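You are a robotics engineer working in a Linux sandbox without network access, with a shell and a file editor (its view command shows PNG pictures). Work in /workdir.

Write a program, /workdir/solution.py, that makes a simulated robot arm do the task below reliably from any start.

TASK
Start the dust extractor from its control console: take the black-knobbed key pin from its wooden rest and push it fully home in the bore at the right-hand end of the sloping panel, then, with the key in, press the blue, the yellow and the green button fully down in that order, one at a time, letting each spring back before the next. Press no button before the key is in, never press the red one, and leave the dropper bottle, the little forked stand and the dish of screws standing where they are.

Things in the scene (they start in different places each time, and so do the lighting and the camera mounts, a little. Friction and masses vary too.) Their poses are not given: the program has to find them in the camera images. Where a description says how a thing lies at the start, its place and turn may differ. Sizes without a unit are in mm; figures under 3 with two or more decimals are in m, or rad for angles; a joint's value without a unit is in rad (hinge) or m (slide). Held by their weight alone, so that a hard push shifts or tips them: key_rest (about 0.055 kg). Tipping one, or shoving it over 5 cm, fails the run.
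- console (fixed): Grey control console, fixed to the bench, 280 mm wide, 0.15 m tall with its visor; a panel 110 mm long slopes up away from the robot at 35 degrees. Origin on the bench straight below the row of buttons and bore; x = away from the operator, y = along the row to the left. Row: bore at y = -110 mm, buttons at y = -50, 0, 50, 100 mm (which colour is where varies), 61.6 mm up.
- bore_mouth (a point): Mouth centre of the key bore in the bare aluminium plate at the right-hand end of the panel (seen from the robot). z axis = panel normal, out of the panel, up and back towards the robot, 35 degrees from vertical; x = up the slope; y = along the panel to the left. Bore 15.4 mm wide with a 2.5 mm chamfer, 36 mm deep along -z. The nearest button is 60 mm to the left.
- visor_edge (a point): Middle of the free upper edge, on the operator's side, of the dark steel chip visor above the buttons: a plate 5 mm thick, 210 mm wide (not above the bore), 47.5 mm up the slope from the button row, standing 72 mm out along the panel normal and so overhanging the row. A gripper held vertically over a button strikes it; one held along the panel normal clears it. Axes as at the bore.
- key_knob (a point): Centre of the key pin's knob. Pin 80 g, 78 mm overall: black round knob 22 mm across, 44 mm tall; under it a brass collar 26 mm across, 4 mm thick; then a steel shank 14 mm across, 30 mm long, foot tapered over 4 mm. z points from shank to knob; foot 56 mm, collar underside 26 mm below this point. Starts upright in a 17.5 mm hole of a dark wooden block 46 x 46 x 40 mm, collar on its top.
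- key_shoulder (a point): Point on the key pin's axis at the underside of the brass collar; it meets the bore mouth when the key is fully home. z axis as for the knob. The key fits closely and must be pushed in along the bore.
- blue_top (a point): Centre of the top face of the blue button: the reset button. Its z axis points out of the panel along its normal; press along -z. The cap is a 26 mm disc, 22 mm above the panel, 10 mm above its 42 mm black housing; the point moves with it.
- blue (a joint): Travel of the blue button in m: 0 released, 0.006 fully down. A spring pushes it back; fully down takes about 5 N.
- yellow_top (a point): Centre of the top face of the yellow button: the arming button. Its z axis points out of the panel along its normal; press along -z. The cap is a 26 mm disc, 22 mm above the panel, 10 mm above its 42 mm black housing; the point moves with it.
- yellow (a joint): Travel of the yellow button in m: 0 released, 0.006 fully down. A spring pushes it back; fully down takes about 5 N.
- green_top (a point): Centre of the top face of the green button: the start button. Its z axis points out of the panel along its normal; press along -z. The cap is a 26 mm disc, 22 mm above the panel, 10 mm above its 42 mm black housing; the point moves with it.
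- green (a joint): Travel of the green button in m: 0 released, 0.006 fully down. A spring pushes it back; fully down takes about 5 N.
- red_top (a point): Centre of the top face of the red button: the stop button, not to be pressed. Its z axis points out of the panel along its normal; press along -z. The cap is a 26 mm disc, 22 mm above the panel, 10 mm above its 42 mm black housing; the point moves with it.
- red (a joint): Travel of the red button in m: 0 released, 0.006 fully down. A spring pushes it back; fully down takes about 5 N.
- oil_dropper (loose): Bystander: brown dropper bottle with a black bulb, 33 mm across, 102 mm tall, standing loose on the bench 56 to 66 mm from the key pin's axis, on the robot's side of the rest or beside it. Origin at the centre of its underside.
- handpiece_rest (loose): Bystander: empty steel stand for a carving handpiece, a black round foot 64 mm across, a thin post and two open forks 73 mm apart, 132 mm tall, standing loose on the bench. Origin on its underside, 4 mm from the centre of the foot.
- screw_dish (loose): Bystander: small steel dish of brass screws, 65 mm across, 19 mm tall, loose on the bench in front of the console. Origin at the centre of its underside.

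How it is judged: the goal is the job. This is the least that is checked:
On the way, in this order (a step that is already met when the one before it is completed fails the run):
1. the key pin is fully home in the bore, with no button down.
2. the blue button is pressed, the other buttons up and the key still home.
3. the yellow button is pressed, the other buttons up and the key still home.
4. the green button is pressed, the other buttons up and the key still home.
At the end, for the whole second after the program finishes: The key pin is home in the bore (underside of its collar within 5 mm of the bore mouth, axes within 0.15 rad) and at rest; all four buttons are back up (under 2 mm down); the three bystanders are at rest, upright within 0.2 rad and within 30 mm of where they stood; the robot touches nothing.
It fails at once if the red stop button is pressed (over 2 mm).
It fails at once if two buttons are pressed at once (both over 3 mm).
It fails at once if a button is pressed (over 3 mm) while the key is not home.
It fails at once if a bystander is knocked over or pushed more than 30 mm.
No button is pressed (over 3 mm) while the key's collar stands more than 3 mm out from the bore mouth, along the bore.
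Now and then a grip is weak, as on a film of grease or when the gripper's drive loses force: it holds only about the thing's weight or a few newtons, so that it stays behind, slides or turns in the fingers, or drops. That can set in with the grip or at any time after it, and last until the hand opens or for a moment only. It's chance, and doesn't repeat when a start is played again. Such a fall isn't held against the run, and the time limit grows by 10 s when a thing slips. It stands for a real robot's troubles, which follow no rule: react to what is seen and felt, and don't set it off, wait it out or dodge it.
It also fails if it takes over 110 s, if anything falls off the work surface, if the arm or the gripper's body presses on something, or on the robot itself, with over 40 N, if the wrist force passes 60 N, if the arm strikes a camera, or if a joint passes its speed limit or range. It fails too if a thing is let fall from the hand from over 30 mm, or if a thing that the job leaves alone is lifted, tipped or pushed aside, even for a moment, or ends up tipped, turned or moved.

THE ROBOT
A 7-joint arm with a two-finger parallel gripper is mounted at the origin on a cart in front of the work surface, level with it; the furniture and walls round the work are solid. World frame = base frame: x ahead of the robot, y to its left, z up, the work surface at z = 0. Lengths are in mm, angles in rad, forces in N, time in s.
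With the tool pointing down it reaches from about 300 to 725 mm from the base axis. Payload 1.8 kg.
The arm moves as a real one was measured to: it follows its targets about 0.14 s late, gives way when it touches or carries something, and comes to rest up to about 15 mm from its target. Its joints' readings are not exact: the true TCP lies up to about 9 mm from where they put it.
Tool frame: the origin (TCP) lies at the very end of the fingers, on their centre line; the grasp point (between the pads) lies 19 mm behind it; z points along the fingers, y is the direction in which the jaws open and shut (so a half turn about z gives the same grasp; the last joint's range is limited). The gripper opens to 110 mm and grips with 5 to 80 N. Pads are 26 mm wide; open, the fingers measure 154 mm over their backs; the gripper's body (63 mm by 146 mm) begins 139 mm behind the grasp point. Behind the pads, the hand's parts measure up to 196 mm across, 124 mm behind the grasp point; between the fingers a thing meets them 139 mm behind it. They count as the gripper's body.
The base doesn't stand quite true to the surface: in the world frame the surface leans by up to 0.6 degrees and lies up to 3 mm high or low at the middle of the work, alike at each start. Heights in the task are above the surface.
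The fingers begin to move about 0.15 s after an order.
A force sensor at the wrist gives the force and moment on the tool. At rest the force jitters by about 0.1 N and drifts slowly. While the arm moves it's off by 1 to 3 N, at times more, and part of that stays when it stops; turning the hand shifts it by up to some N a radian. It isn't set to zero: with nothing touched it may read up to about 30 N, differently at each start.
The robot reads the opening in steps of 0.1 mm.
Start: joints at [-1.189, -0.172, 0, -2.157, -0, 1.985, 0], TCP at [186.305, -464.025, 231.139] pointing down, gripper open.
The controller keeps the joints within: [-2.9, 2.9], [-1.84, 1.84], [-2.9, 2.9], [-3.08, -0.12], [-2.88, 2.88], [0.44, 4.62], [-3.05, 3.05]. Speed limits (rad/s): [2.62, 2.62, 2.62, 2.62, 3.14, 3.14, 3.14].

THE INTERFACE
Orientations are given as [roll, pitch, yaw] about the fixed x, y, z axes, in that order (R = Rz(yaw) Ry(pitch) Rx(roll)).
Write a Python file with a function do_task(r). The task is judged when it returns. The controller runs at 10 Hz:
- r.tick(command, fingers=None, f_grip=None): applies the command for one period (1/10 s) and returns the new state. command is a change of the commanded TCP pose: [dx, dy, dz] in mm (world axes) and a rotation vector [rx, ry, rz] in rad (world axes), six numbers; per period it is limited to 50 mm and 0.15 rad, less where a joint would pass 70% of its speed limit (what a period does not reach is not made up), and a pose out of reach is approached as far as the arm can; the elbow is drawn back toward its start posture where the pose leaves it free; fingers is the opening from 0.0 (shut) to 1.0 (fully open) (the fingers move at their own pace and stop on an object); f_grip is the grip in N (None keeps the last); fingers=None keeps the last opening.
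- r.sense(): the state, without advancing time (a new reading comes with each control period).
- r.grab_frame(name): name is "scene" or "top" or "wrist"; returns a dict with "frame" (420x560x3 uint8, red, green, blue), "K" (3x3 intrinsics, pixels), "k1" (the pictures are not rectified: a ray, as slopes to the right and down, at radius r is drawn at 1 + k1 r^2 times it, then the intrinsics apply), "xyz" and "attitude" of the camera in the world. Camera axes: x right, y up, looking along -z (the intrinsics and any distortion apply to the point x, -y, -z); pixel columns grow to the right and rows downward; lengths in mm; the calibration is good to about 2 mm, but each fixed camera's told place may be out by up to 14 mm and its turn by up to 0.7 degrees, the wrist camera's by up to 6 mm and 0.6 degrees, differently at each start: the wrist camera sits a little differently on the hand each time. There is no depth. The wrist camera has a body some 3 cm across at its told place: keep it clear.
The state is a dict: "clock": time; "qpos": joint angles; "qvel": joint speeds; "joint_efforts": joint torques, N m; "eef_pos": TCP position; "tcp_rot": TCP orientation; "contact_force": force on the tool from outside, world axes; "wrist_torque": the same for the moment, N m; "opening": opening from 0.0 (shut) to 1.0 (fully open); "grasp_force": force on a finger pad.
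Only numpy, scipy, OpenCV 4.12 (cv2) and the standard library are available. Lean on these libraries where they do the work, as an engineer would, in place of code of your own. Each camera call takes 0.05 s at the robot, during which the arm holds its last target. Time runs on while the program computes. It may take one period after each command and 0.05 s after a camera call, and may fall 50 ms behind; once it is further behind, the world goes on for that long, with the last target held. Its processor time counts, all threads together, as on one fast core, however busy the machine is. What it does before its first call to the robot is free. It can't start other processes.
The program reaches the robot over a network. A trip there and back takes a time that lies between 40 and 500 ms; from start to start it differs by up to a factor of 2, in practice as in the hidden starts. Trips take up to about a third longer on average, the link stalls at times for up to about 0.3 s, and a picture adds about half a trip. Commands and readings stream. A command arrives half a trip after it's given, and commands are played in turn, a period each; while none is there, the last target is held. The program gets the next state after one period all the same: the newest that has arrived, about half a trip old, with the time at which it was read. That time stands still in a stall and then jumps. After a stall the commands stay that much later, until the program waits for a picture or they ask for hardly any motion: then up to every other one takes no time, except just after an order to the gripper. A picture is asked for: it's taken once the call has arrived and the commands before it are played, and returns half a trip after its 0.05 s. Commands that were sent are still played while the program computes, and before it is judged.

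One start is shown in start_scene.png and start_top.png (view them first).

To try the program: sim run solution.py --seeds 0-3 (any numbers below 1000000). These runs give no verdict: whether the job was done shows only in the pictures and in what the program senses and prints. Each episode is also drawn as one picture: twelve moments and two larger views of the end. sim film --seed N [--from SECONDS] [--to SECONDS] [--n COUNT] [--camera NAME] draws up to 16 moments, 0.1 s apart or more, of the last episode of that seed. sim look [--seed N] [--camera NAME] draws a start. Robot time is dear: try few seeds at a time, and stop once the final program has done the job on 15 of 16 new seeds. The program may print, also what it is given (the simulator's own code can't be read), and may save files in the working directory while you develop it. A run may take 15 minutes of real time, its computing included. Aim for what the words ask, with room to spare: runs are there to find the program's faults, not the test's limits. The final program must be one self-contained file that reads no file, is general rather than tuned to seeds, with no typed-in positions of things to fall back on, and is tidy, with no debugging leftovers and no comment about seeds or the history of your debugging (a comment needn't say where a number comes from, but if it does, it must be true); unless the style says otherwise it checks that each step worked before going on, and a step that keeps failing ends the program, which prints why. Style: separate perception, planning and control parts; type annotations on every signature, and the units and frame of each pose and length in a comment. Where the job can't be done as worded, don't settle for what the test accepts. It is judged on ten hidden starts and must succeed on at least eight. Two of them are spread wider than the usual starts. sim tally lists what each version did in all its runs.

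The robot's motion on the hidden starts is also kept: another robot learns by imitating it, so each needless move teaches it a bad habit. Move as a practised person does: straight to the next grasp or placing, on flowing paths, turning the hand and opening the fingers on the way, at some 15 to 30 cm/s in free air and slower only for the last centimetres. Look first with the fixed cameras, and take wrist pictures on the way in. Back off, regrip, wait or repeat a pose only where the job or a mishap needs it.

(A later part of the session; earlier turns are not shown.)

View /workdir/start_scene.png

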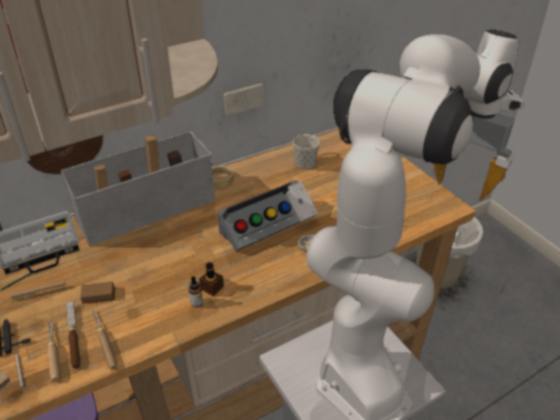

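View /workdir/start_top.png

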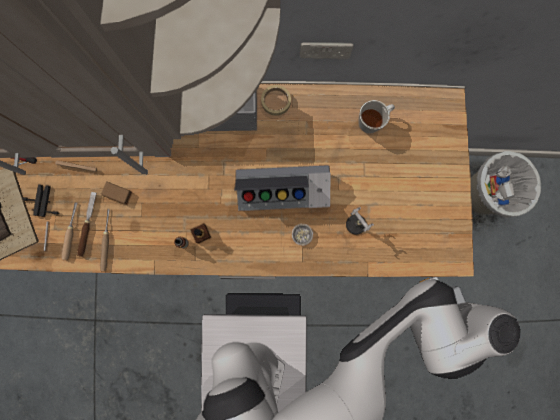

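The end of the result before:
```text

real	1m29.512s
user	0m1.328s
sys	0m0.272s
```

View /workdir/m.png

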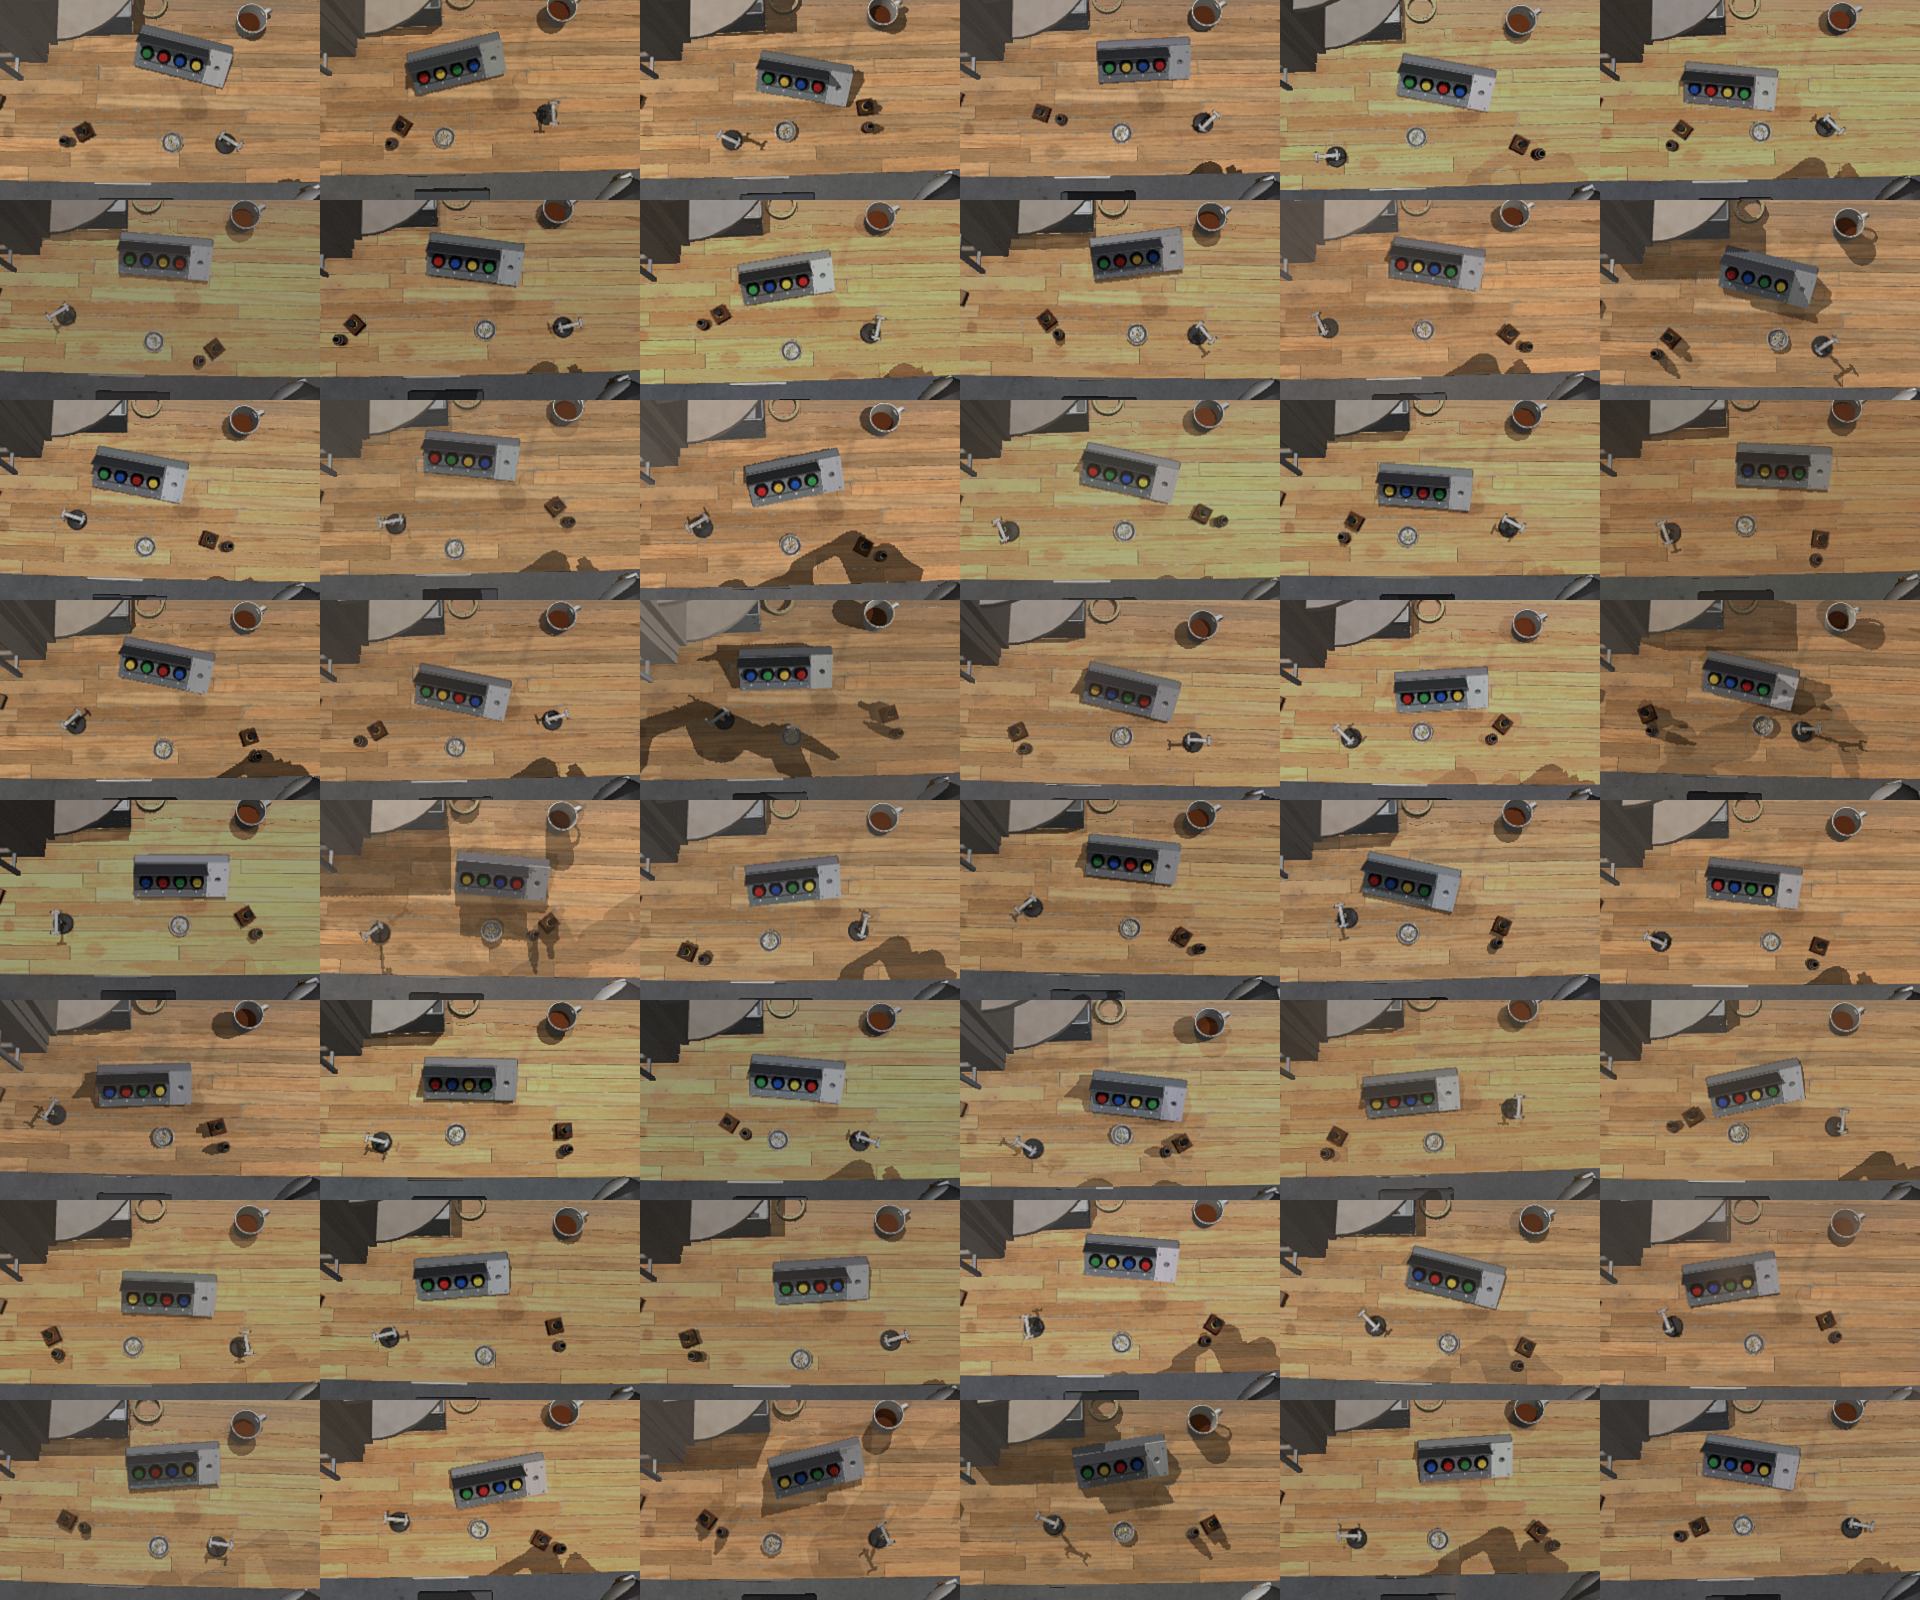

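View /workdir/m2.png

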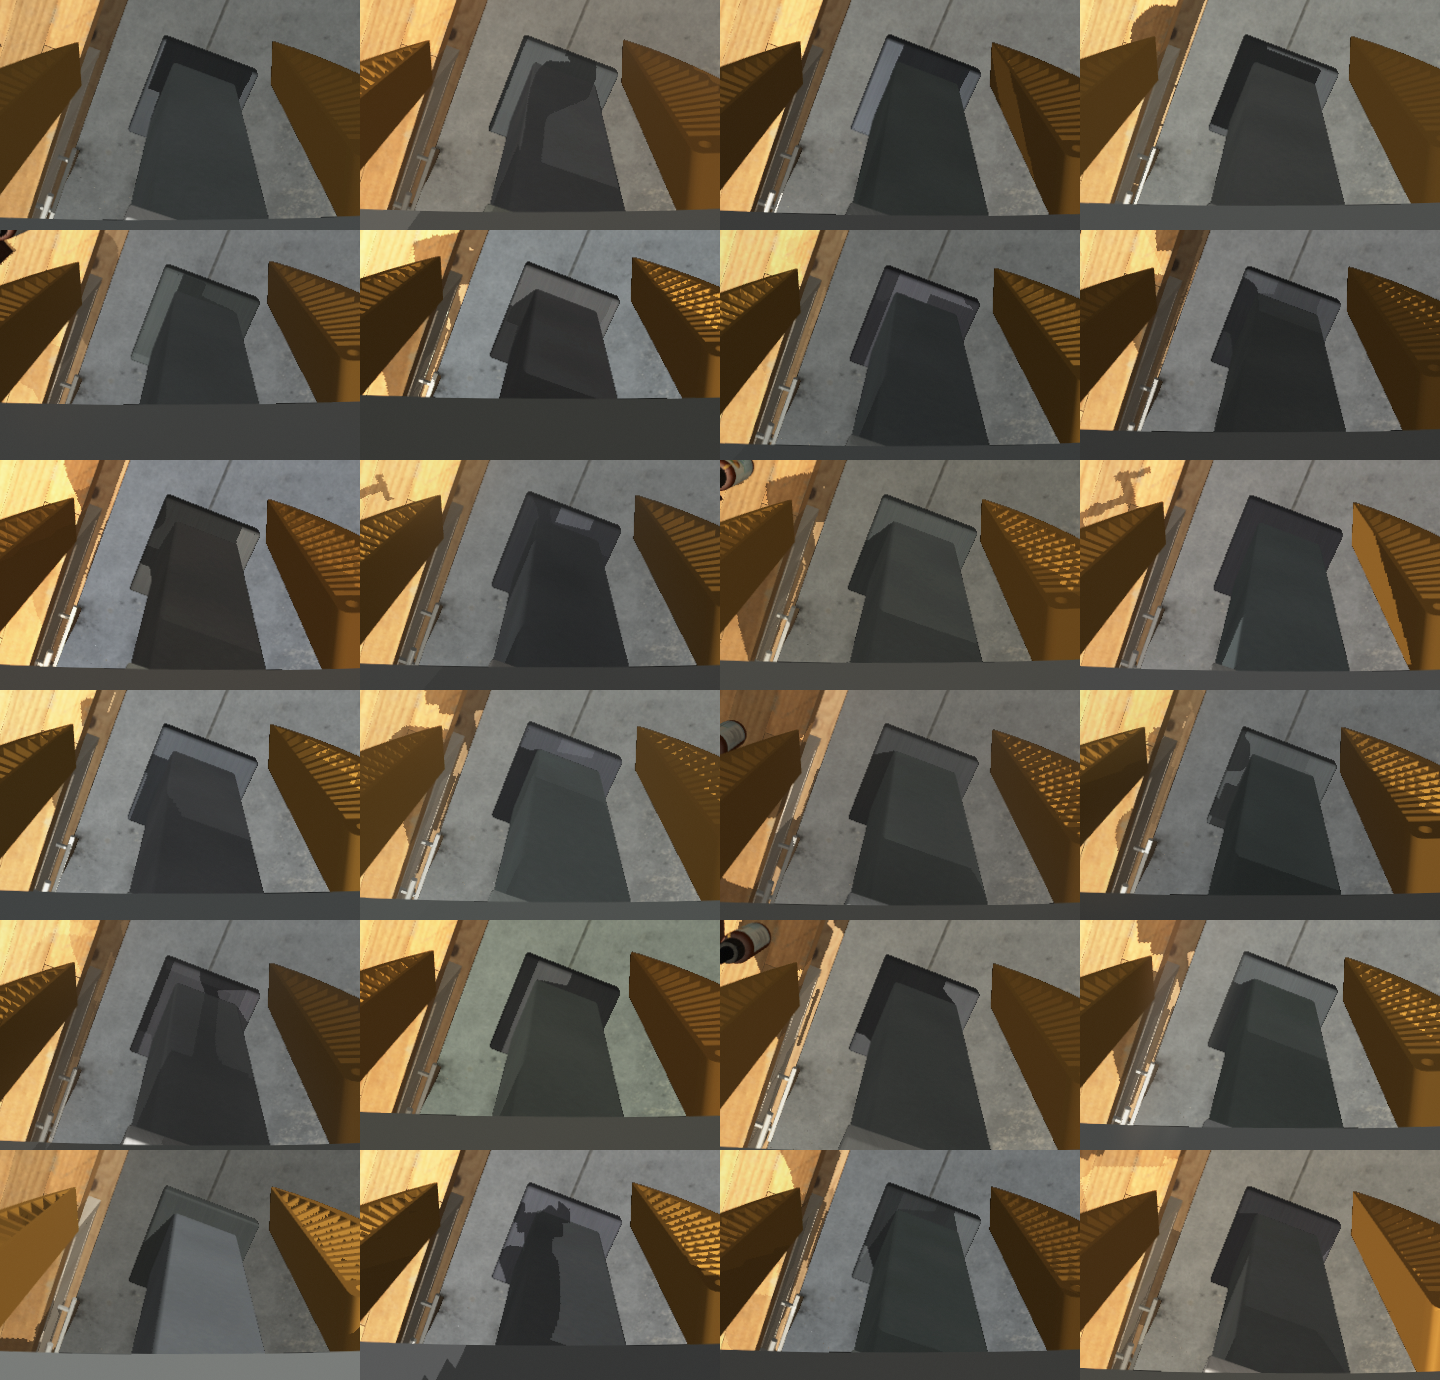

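```bash
cd /workdir; python3 -c "
import cv2,numpy as np
ims=[cv2.resize(cv2.imread(f'tops/{i}.png')[130:280,160:410],None,fx=3.6,fy=3.6,interpolation=cv2.INTER_CUBIC) for i in (14,20,23,25,42,45)]
cv2.imwrite('m.png',np.vstack([np.hstack(ims[i*2:i*2+2]) for i in range(3)]))
"
```

View /workdir/m.png

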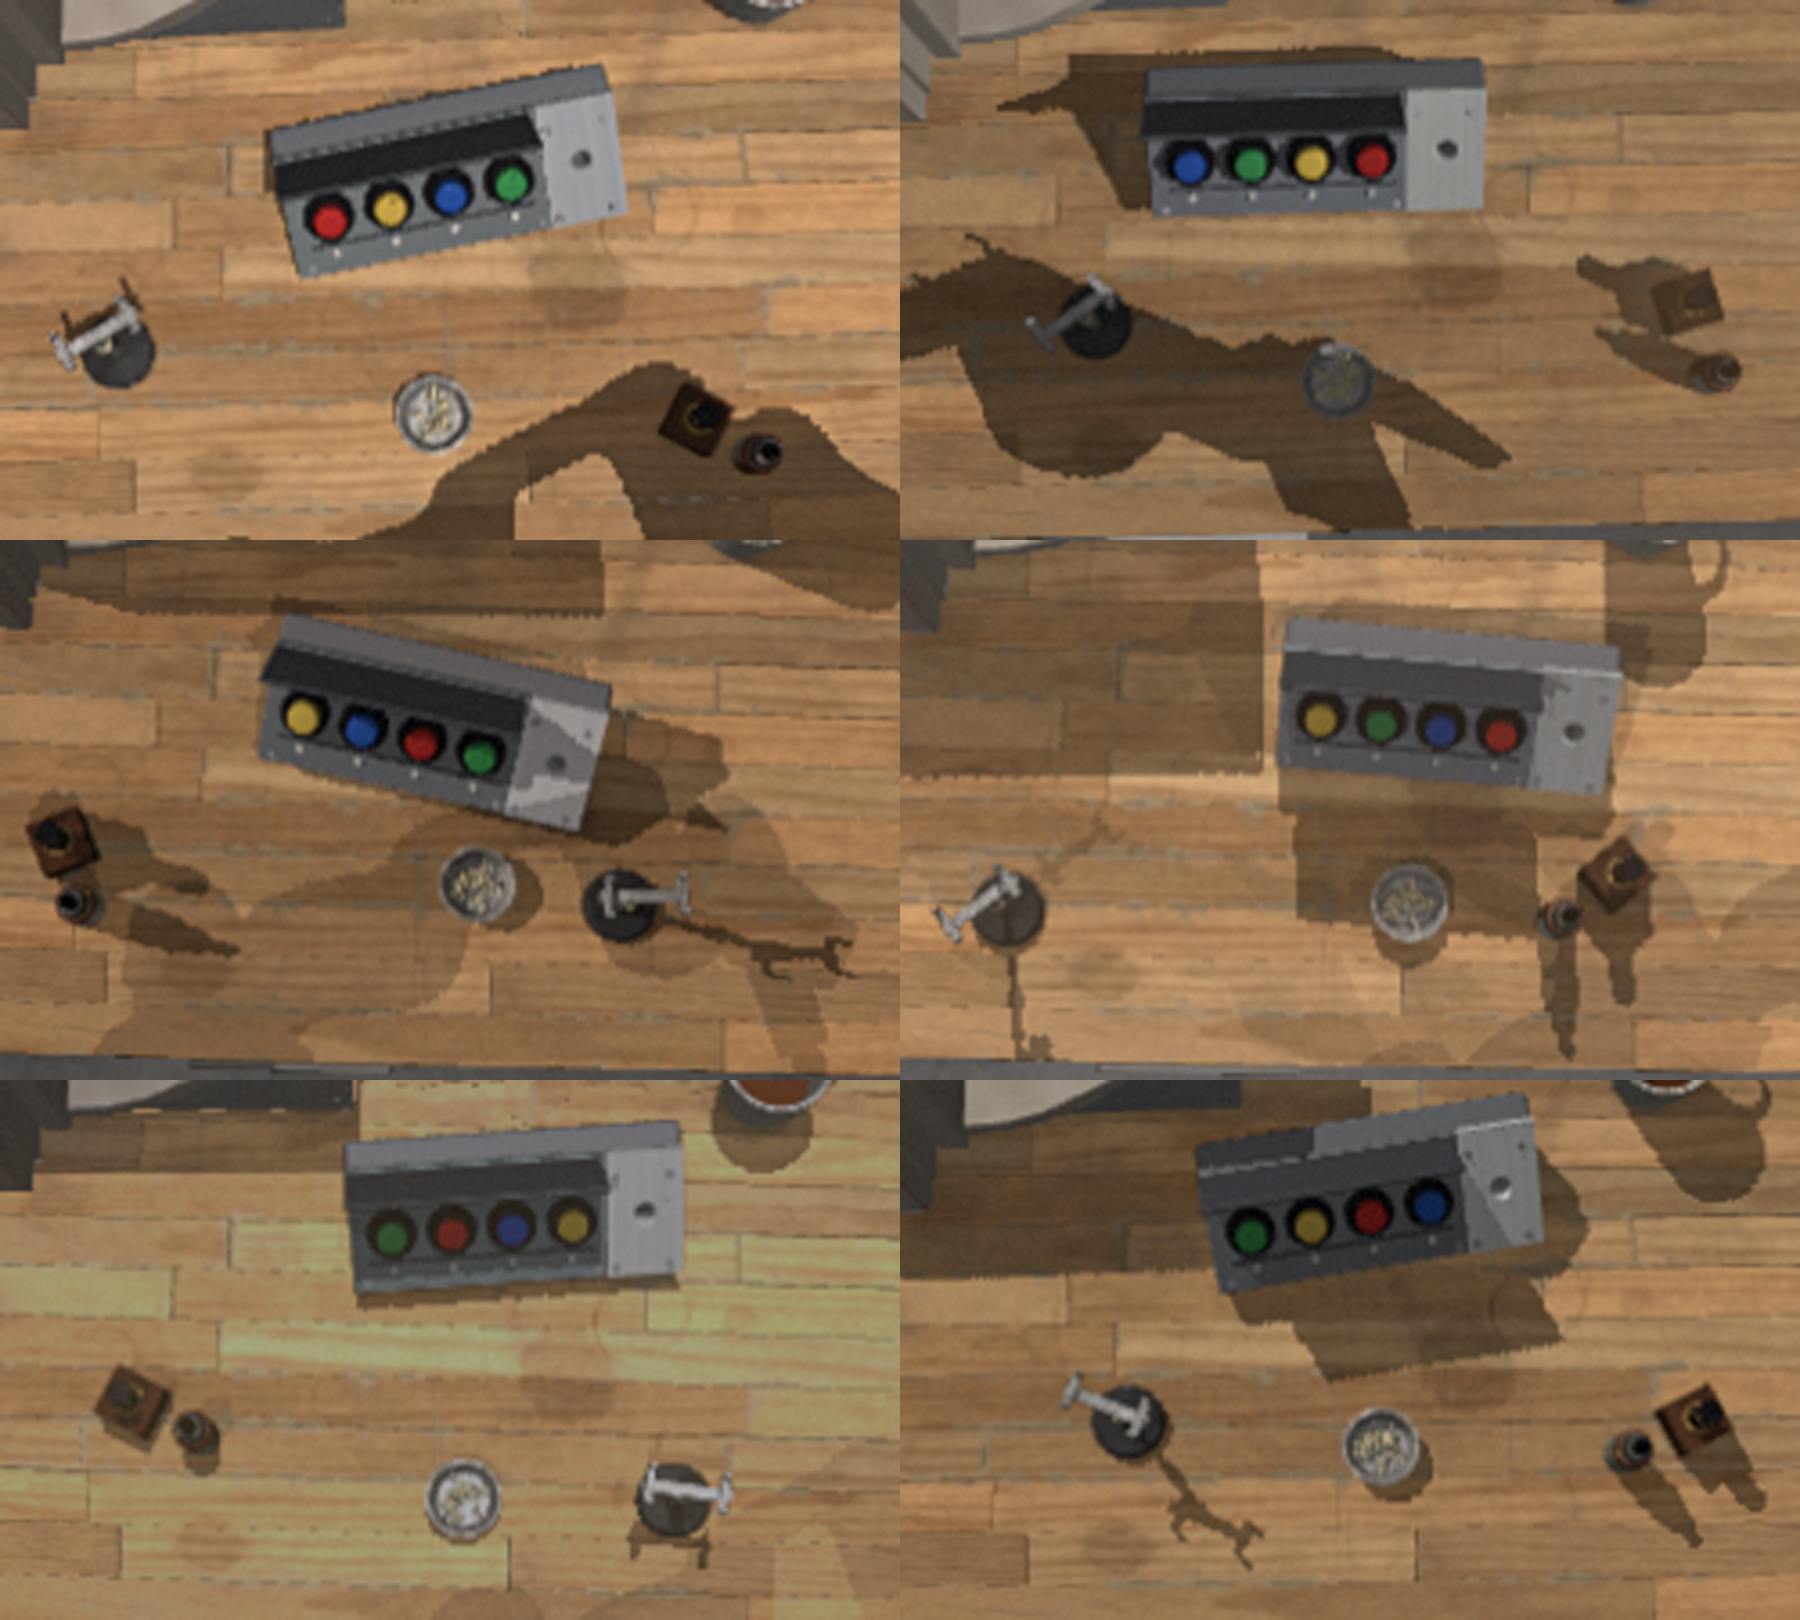

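```bash
cd /workdir; python3 -c "
import cv2,numpy as np
out=[]
for i in (14,20,23,25,42,45,6,15,44,17):
    im=cv2.imread(f'tops/{i}.png')[130:280,160:410]
    f=cv2.GaussianBlur(im.astype(np.float32),(0,0),0.7)+4
    B,G,R=np.log(f).transpose(2,0,1)
    a=(R-G)-0.65*(G-B)
    out.append(cv2.resize(cv2.applyColorMap(np.clip((a+0.3)*300,0,255).astype(np.uint8),cv2.COLORMAP_TURBO),None,fx=2.5,fy=2.5))
cv2.imwrite('m.png',np.vstack([np.hstack(out[i*3:i*3+3]) for i in range(3)]))
"
```

View /workdir/m.png

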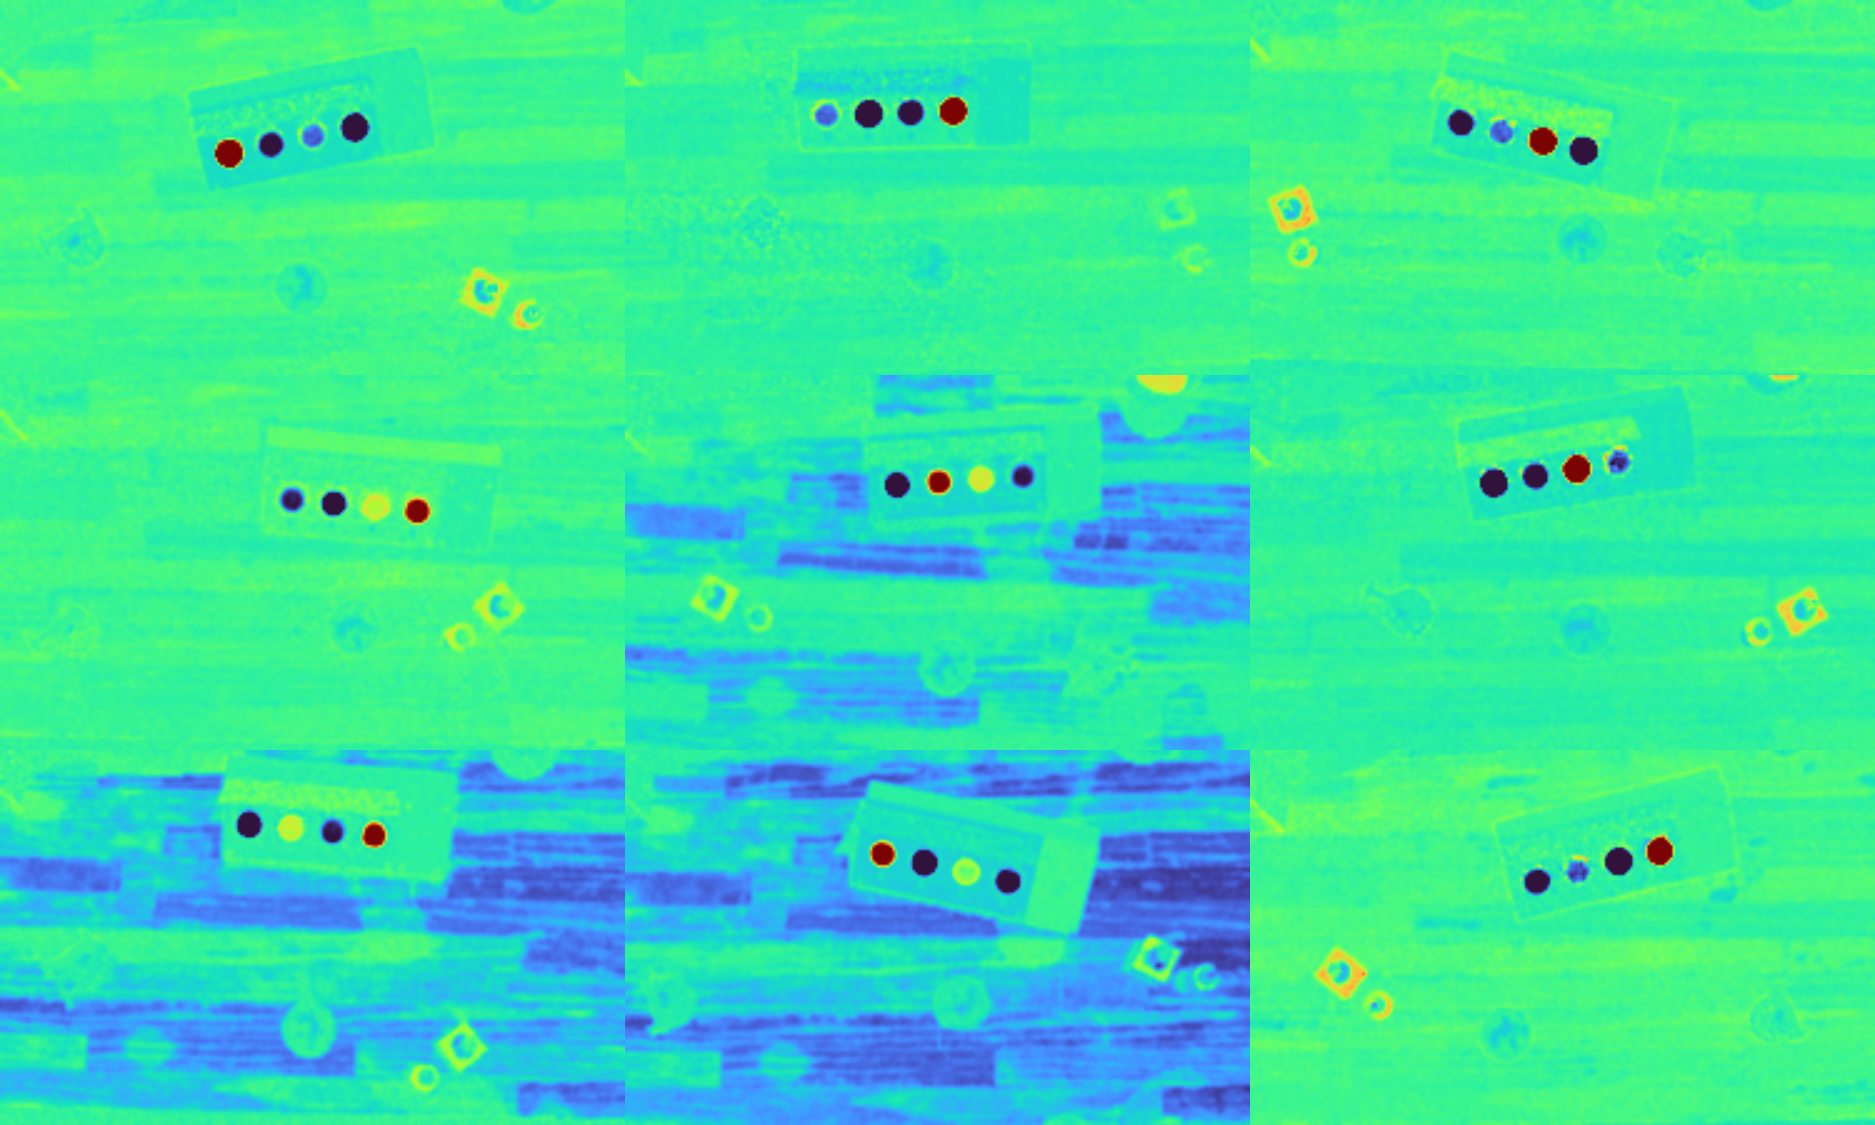

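```bash
cd /workdir; cat > base.py <<'E'
from __future__ import annotations
import itertools
from dataclasses import dataclass
import cv2, numpy as np
from scipy.spatial.transform import Rotation as Rot
from scipy import ndimage
cv2.setNumThreads(1)
def pose(R,p):
    T=np.eye(4);T[:3,:3]=R;T[:3,3]=p;return T
def apply(T,p): return np.asarray(p)@T[:3,:3].T+T[:3,3]
def rpy(a): return Rot.from_euler('xyz',a).as_matrix()
class View:
    def __init__(s,f):
        s.image=f['frame'];s.K=np.array(f['K']);s.k1=f['k1']
        s.T=pose(rpy(f['attitude'])@np.diag([1,-1,-1.]),f['xyz'])
    def project(s,p):
        c=(np.asarray(p,float)-s.T[:3,3])@s.T[:3,:3]
        n=c[...,:2]/c[...,2:]
        r2=np.minimum((n*n).sum(-1,keepdims=True),1.5)
        return n*(1+s.k1*r2)*s.K[0,0]+s.K[:2,2]
    def ray(s,px):
        n=cv2.undistortPoints(np.asarray(px,float).reshape(-1,1,2),s.K,np.array([s.k1,0,0,0]))[:,0]
        return np.c_[n,np.ones(len(n))]@s.T[:3,:3].T
    def hit(s,px,z):
        d=s.ray(px);o=s.T[:3,3]
        return o+d*((z-o[2])/d[:,2:])
    def plan(s,lo,hi,z,step):
        x,y=np.meshgrid(np.arange(lo[0],hi[0],step),np.arange(lo[1],hi[1],step),indexing='ij')
        g=np.dstack([x,y,np.full_like(x,z)])
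        return cv2.remap(s.image.astype(np.float32),s.project(g).astype(np.float32),None,cv2.INTER_LINEAR,borderMode=cv2.BORDER_REPLICATE),g
def colour_maps(im):
    R,G,B=np.moveaxis(np.log(im+10.),-1,0)
    return {'red':R-np.maximum(G,B),'green':G-np.maximum(R,B),'blue':B-np.maximum(R,G),'yellow':G-B-np.abs(R-G)}
def grid(n,step):
    a=np.arange(-n,n+1)*step
    return np.meshgrid(a,a,indexing='ij')
def peaks(m,k,size):
    idx=np.argwhere((m==ndimage.maximum_filter(m,size)))
    return idx[np.argsort(-m[tuple(idx.T)])[:k]]
SLOTS=np.array([-50,0,50,100.])
LO,HI=(250.,-450.),(800.,450.)
S35,C35=np.sin(np.radians(35)),np.cos(np.radians(35))
def find_console(v):
    im,g=v.plan(LO,HI,61.6+22*C35,2.)
    x,y=grid(11,2.);rr=np.hypot(x,y)
    disc=(rr<10)/np.sum(rr<10);ring=(rr>16)&(rr<21);ring=ring/ring.sum()
    c={}
    for n,m in colour_maps(im).items():
        sc=cv2.filter2D(m,-1,disc-ring)
        c[n]=[(g[i,j,:2],sc[i,j]) for i,j in peaks(sc,3,15)]
    best=None
    for combo in itertools.product(*c.values()):
        P=np.array([k[0] for k in combo]);o=np.argsort(P[:,1])
        d=(SLOTS-25)@P[o];d/=np.linalg.norm(d)
        org=P.mean(0)-25*d
        e=np.abs(org+SLOTS[:,None]*d-P[o]).max()
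        if best is None or e<best[0]: best=(e,org,d,[list(c)[i] for i in o])
    e,org,d,order=best
    fw=np.array([d[1],-d[0]])
    return org+22*S35*fw,np.arctan2(fw[1],fw[0]),order,e
def ncc(m,t):
    n=t.shape[0]//2
    return cv2.matchTemplate(cv2.copyMakeBorder(m.astype(np.float32),n,n,n,n,cv2.BORDER_REPLICATE),cv2.GaussianBlur(t.astype(np.float32),(0,0),1.),cv2.TM_CCOEFF_NORMED)
def find_rest(v):
    im,g=v.plan(LO,HI,40.,2.)
    R,G,B=np.moveaxis(np.log(im+4),-1,0)
    red=R-G-.65*(G-B);dark=-(R+G)/2
    x,y=grid(17,2.);rr=np.hypot(x,y)
    sc=[]
    for a in np.radians(np.arange(0,90,15)):
        sq=np.maximum(np.abs(x*np.cos(a)+y*np.sin(a)),np.abs(y*np.cos(a)-x*np.sin(a)))<23
        sc.append(ncc(red,sq&(rr>13))+ncc(dark,sq))
    sc=np.max(sc,0)
    pk=peaks(sc,2,21)
    rest=g[tuple(pk[0])]
    x,y=grid(12,2.);rr=np.hypot(x,y)
    d=ncc(red,(rr<17)&(rr>9))+ncc(dark,rr<17)
    dist=np.linalg.norm(g-rest,axis=2)
    d[(dist<50)|(dist>74)]=-9
    k=np.unravel_index(d.argmax(),d.shape)
    return rest,g[k],sc[tuple(pk.T)],d[k]
E
cat > t_top.py <<'E'
from base import *
import pickle,time
f=pickle.load(open('data/p0_0.pkl','rb'))['top']
out=[]
for i in range(48):
    f['frame']=cv2.imread(f'tops/{i}.png')[...,::-1]; v=View(f)
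    t=time.time();o,yaw,order,e=find_console(v);rest,dr,sc,d=find_rest(v)
    print(i,o.round(),round(yaw,2),''.join(c[0] for c in order),round(e,1),rest[:2],(dr-rest)[:2],sc.round(2),round(d,2),round(time.time()-t,2))
    im=cv2.imread(f'tops/{i}.png')
    for p,c in((rest,(0,255,0)),(dr,(255,0,0))): cv2.circle(im,tuple(v.project(p).astype(int)),12,c,1)
    out.append(im[100:300,130:450])
cv2.imwrite('m.png',np.vstack([np.hstack(out[i*6:i*6+6]) for i in range(8)]))
E
python3 t_top.py
```

View /workdir/m.png

```text
0 [ 599. -156.] -0.26 ybrg 1.9 [388. 134.] [-26.  56.] [1.69 1.23] 1.46 0.08
1 [576. -26.] 0.22 bgyr 1.2 [408. 138.] [-52.  32.] [1.77 1.13] 1.5 0.08
2 [ 532. -100.] -0.2 rbyg 2.6 [ 454. -286.] [-60.  -8.] [1.55 1.1 ] 1.28 0.08
3 [ 585. -161.] 0.04 rbyg 1.9 [446. 138.] [-22. -56.] [1.73 1.16] 1.53 0.07
4 [ 520. -105.] -0.19 bryg 1.7 [ 342. -326.] [-28. -54.] [1.68 1.16] 1.26 0.08
5 [511.  -2.] -0.11 gyrb 2.5 [396. 134.] [-46.  34.] [1.59 1.22] 1.56 0.07
6 [ 596. -106.] -0.11 rybg 2.0 [ 332. -250.] [-36.  44.] [1.68 1.17] 1.56 0.07
7 [589. -74.] -0.14 gybr 0.8 [412. 278.] [-44.  48.] [1.49 1.18] 1.25 0.08
8 [534. -53.] 0.15 rybg 2.1 [442. 142.] [-30.  52.] [1.65 1.15] 1.36 0.07
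9 [ 605. -143.] 0.11 byrg 2.5 [424. 122.] [-44. -32.] [1.62 1.16] 1.41 0.07
10 [576. -81.] -0.17 gbyr 2.0 [ 374. -296.] [-38. -52.] [1.68 1.22] 1.41 0.08
11 [ 537. -109.] -0.26 ygbr 0.8 [370. 172.] [-44.  44.] [1.64 1.28] 1.32 0.07
12 [546. -30.] -0.21 yrbg 2.4 [ 358. -234.] [-20. -58.] [1.64 1.19] 1.35 0.07
13 [600. -63.] -0.11 bygr 1.5 [ 456. -318.] [-46. -40.] [1.63 1.2 ] 1.48 0.07
14 [533. -78.] 0.19 gbyr 1.1 [ 338. -278.] [-30. -52.] [1.6  1.17] 1.36 0.07
15 [ 548. -115.] -0.23 ybgr 1.0 [ 434. -336.] [-22. -60.] [1.54 1.18] 1.41 0.07
16 [508. -46.] -0.1 grby 2.7 [422. 160.] [-50.  32.] [1.64 1.16] 1.41 0.07
17 [ 564. -158.] -0.08 gryb 1.4 [ 362. -268.] [-62.  12.] [1.58 1.12] 1.58 0.07
18 [ 571. -107.] -0.23 brgy 3.1 [ 364. -356.] [-60. -18.] [1.57 1.26] 1.21 0.07
19 [493. -36.] -0.22 bryg 2.1 [394. 212.] [-30.  54.] [1.7 1.2] 1.49 0.08
20 [561. -50.] -0.0 rygb 2.5 [ 434. -358.] [-60. -24.] [1.45 1.3 ] 1.45 0.07
21 [ 491. -119.] -0.26 rgby 2.4 [392. 210.] [-52. -20.] [1.63 1.15] 1.57 0.08
22 [497. -95.] 0.04 ybgr 1.9 [ 404. -278.] [-44.  34.] [1.63 1.18] 1.52 0.08
23 [526. -59.] -0.25 grby 2.6 [444. 242.] [-52. -12.] [1.54 1.34] 1.33 0.08
24 [ 537. -152.] -0.01 ygrb 2.0 [ 428. -346.] [-54. -34.] [1.65 1.19] 1.35 0.07
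25 [ 536. -154.] -0.11 rbgy 2.6 [ 408. -298.] [-36.  46.] [1.39 1.3 ] 1.36 0.07
26 [522. -71.] 0.1 ygbr 2.1 [332. 244.] [-22. -52.] [1.58 1.16] 1.53 0.08
27 [ 588. -128.] -0.12 yrbg 2.4 [ 368. -274.] [-38. -52.] [1.67 1.15] 1.35 0.07
28 [525.  -3.] -0.23 gybr 1.0 [ 400. -274.] [-52.  14.] [1.6  1.15] 1.4 0.08
29 [519. -70.] -0.14 ygbr 2.3 [ 340. -266.] [-54.  20.] [1.72 1.21] 1.51 0.08
30 [512. -45.] 0.02 ygrb 2.5 [ 396. -260.] [-60. -20.] [1.67 1.17] 1.45 0.08
31 [531. -63.] -0.04 gybr 2.4 [ 384. -338.] [-56. -12.] [1.53 1.15] 1.29 0.08
32 [531. -80.] -0.11 rybg 2.5 [416. 116.] [-34. -48.] [1.67 1.17] 1.61 0.08
33 [ 480. -139.] -0.12 gybr 1.4 [ 348. -274.] [-24.  48.] [1.67 1.2 ] 1.46 0.08
34 [486.  -8.] 0.09 gbry 1.4 [378. 212.] [-50.  34.] [1.69 1.21] 1.45 0.08
35 [502. -80.] 0.21 gyrb 1.4 [434. 108.] [-28.  60.] [1.58 1.15] 1.41 0.07
36 [ 485. -113.] -0.06 brgy 2.4 [378. 230.] [-54. -18.] [1.61 1.17] 1.43 0.07
37 [539. -39.] 0.07 ybrg 1.8 [ 398. -312.] [-60. -14.] [1.66 1.19] 1.5 0.08
38 [ 523. -151.] 0.05 bryg 1.4 [372. 238.] [-54. -16.] [1.52 1.15] 1.35 0.08
39 [ 591. -123.] -0.1 rbyg 2.1 [ 400. -372.] [-48.  30.] [1.55 1.19] 1.28 0.07
40 [ 536. -131.] -0.24 gyrb 0.8 [ 334. -344.] [-54.  24.] [1.69 1.18] 1.6 0.08
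41 [530.  -6.] 0.15 ygbr 1.7 [ 416. -288.] [-50. -28.] [1.63 1.16] 1.57 0.07
42 [ 570. -130.] 0.06 ybrg 1.0 [428. 184.] [-26. -52.] [1.59 1.17] 1.45 0.07
43 [ 522. -149.] 0.18 ybrg 1.4 [ 356. -270.] [-24. -56.] [1.57 1.2 ] 1.4 0.08
44 [ 560. -143.] 0.22 rgby 2.1 [426. 184.] [-38. -44.] [1.56 1.17] 1.45 0.07
45 [581. -95.] 0.15 bryg 2.2 [ 402. -362.] [-24.  52.] [1.54 1.3 ] 1.36 0.07
46 [ 588. -167.] 0.05 ygrb 1.9 [ 380. -382.] [-42. -50.] [1.48 1.15] 1.17 0.07
47 [583. -60.] -0.18 yrbg 1.4 [402.  88.] [-24.  58.] [1.69 1.2 ] 1.4 0.07
```

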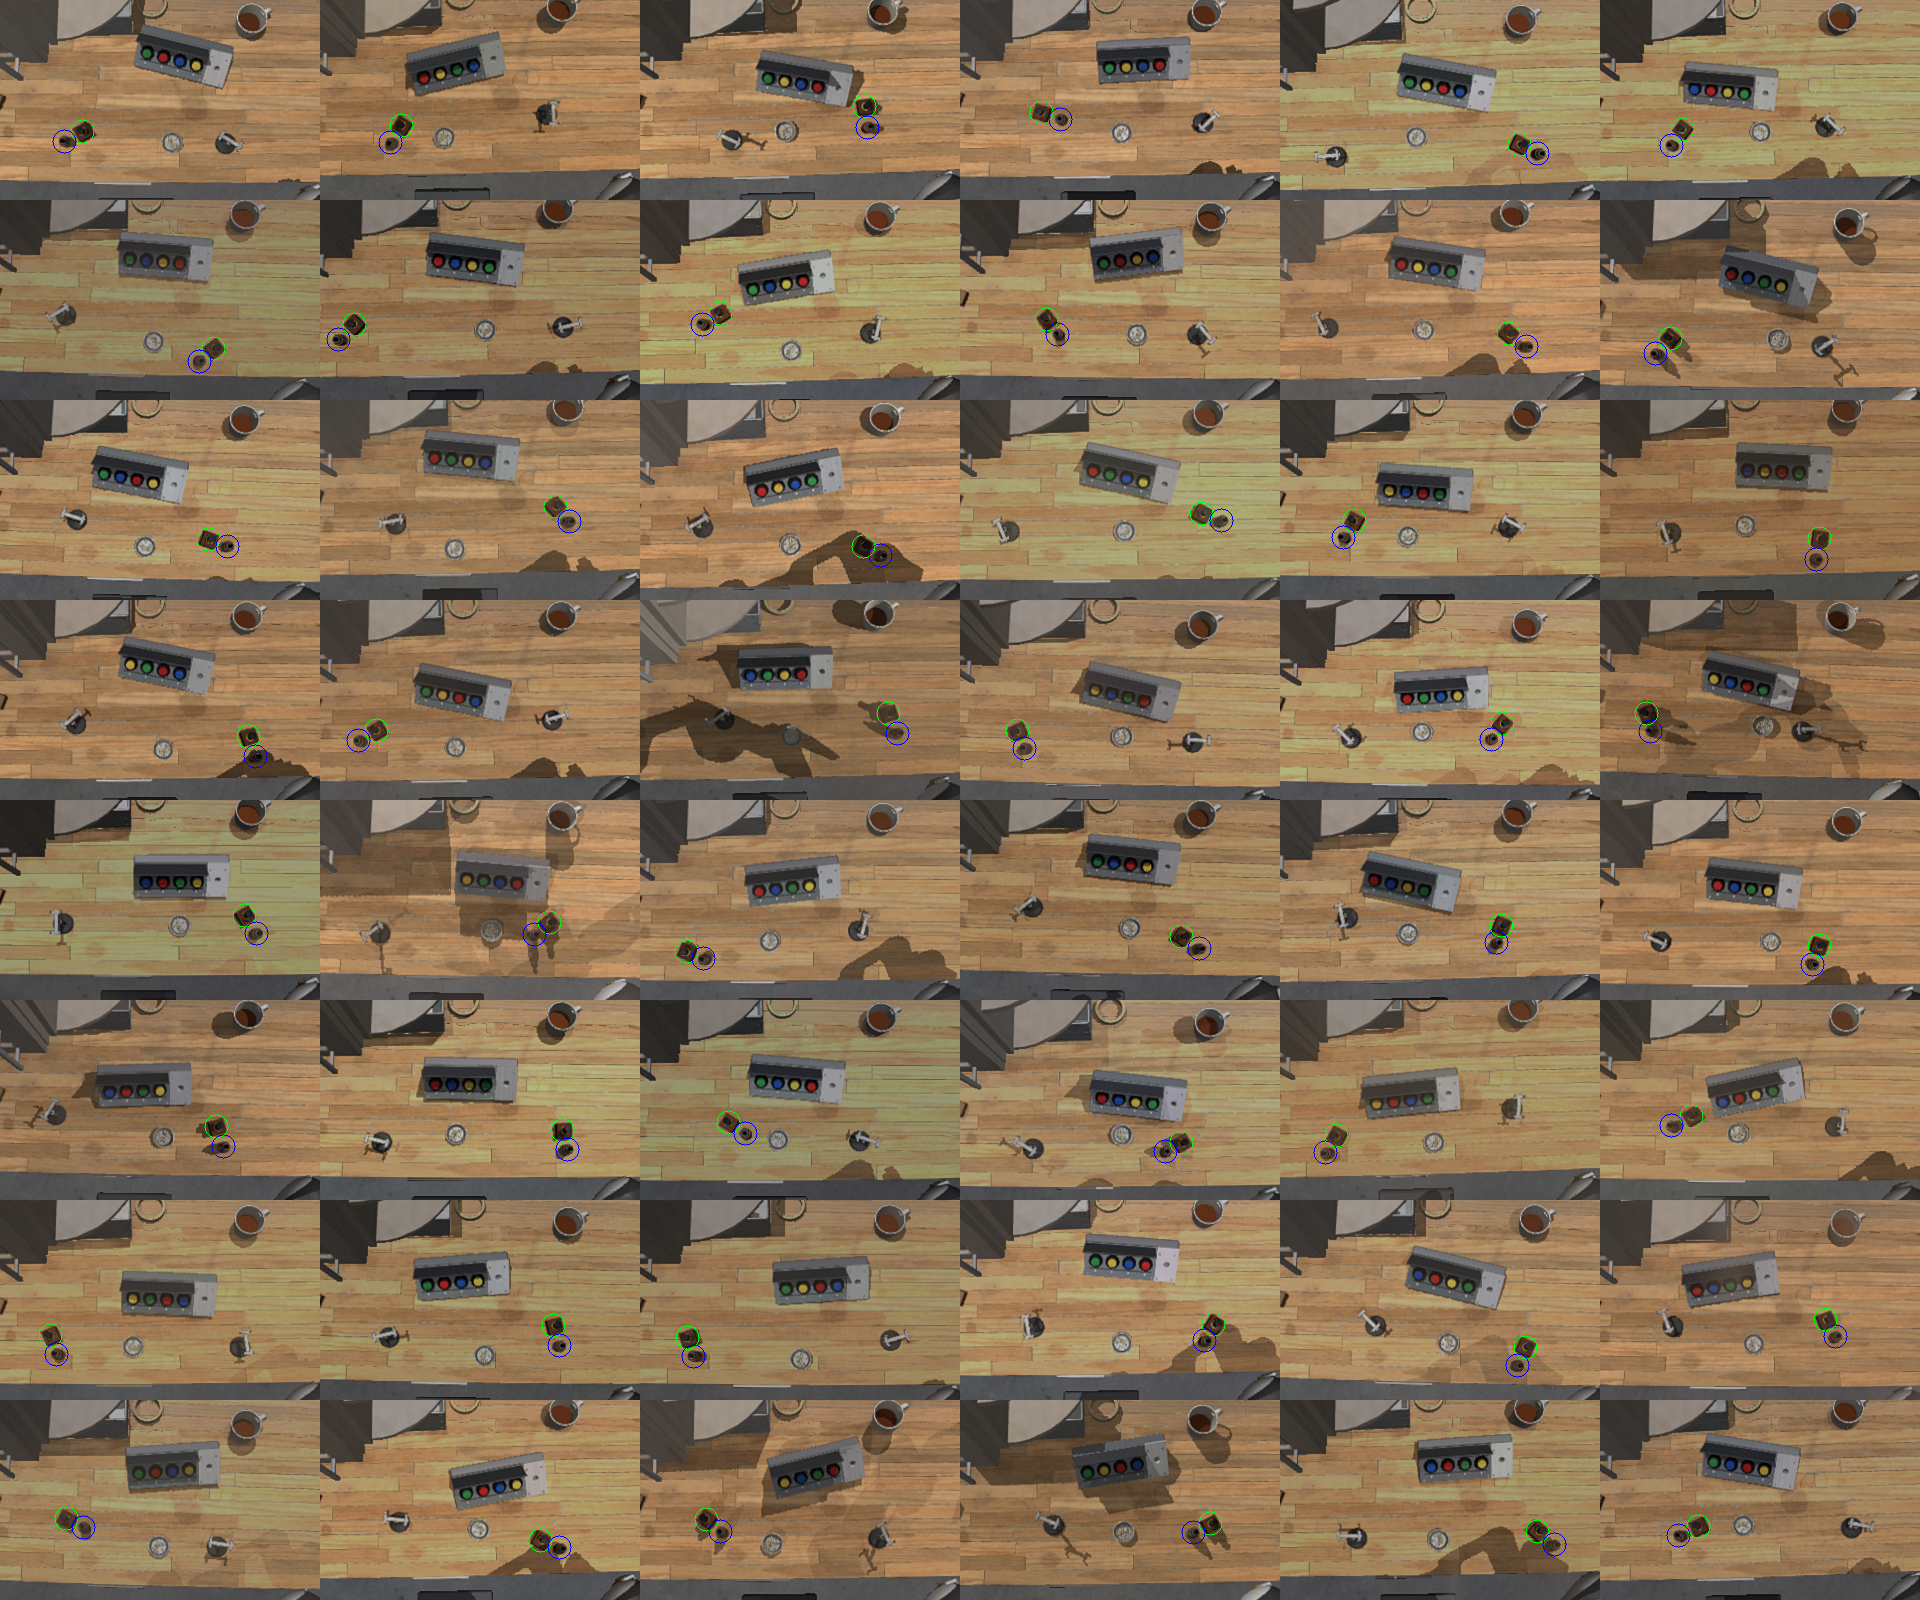

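```bash
cd /workdir; cat > p1.py <<'E'
import pickle
class Arm:
    def __init__(s,r):
        s.r=r;s.s=r.sense();s.p=np.array(s.s['eef_pos']);s.R=rpy(s.s['tcp_rot']);s.log=[];s.pics=[]
    def step(s,p,R,f=None,g=None):
        s.s=s.r.tick(list(p-s.p)+list(Rot.from_matrix(R@s.R.T).as_rotvec()),f,g);s.p=p;s.R=R
        s.log.append((p,R,s.s))
    def move(s,p,R,T,f=None,g=None):
        p0,R0=s.p,s.R;w=Rot.from_matrix(R@R0.T).as_rotvec();n=int(T*10)
        for i in range(1,n+1):
            u=i/n;u=u*u*(3-2*u)
            s.step(p0+(p-p0)*u,Rot.from_rotvec(w*u).as_matrix()@R0,f,g)
    def hold(s,n,f=None,g=None):
        for i in range(n): s.step(s.p,s.R,f,g)
    def pic(s,n,tag):
        f=s.r.grab_frame(n);s.s=s.r.sense();s.pics.append((tag,f,s.s,len(s.log)));return View(f)
def down(y): return rpy([np.pi,0,y])
def do_task(r):
    global LO,HI
    a=Arm(r)
    v=a.pic('top','top');o,yaw,order,e=find_console(v);rest,dr,_,_=find_rest(v)
    a.pic('wrist','start')
    ky=np.arctan2(*(rest-dr)[1::-1]);R=down(ky)
    h=np.r_[rest[:2],140]
    a.move(h,R,3,.55);a.hold(8)
    v=a.pic('wrist','hover')
    LO,HI=rest[:2]-90,rest[:2]+90
    rest2,dr2,sc,_=find_rest(v);print(rest,rest2,sc)
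    err=a.p-a.s['eef_pos'];print('err',err)
    a.move(np.r_[rest2[:2],105]+err,R,1,.42);a.hold(6)
    a.pic('wrist','low')
    err=a.p-a.s['eef_pos'];print('err',err)
    a.move(np.r_[rest2[:2],52]+err,R,1);a.hold(6)
    a.pic('wrist','pre')
    a.hold(12,0.,40)
    a.pic('wrist','grip')
    a.move(a.p+[0,0,120],R,1.2);a.hold(3)
    a.pic('wrist','lift')
    P=rpy([0,0,yaw])@rpy([0,-np.radians(35),0]);T=pose(P,np.r_[o,61.6]);Rh=P@np.diag([1,-1,-1.])
    a.move(apply(T,[-25,-110,100]),Rh,2.5);a.hold(8)
    a.pic('wrist','c1')
    a.move(apply(T,[0,-110,85]),Rh,.8);a.hold(8)
    a.pic('wrist','c2')
    for ax in range(3):
        for sg in (1,-1):
            a.move(a.p+sg*P[:,ax]*8,Rh,1.2);a.hold(3)
    a.pic('top','top2');a.pic('scene','sc2')
    pickle.dump((a.log,a.pics),open('data/p1_%s.pkl'%''.join(c[0] for c in order),'wb'))
E
cat base.py p1.py > probe1.py; sim run probe1.py --seeds 1-2; ls pics data
```

```text
seed 1: ran (32.63 s, 0.12 s of it while the program computed)
  peaks (forces smoothed over 0.04 s; joint_speed as a share of its limit): {'wrist_N': 1.77, 'joint_speed': 0.4}
  printed:
    [408. 138.  40.] [424. 130.  40.] [1.635808 0.972811]
    err [5.117133   1.83323325 0.57653225]
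    err [5.33307549 1.16262725 0.27382566]
seed 2: ran (34.66 s, 0.11 s of it while the program computed)
  peaks (forces smoothed over 0.04 s; joint_speed as a share of its limit): {'wrist_N': 2.09, 'joint_speed': 0.24}
  printed:
    [ 484. -296.   40.] [ 478. -304.   40.] [1.3682233 0.8105172]
    err [ 4.42149575 -6.37800223  1.4263506 ]
    err [ 2.50876765 -4.99933989  1.19346102]
seed 1 drawn, picture: /workdir/pics/film_4_1.png
seed 2 drawn, picture: /workdir/pics/film_4_2.png
2 run
data:
p0_0.pkl
p0_1.pkl
p1_bgyr.pkl
p1_rbyg.pkl

pics:
film_4_1.png
film_4_2.png
look_1.png
look_2.png
look_3.png
look_4.png
look_5.png
look_6.png
look_7.png
look_8.png
```

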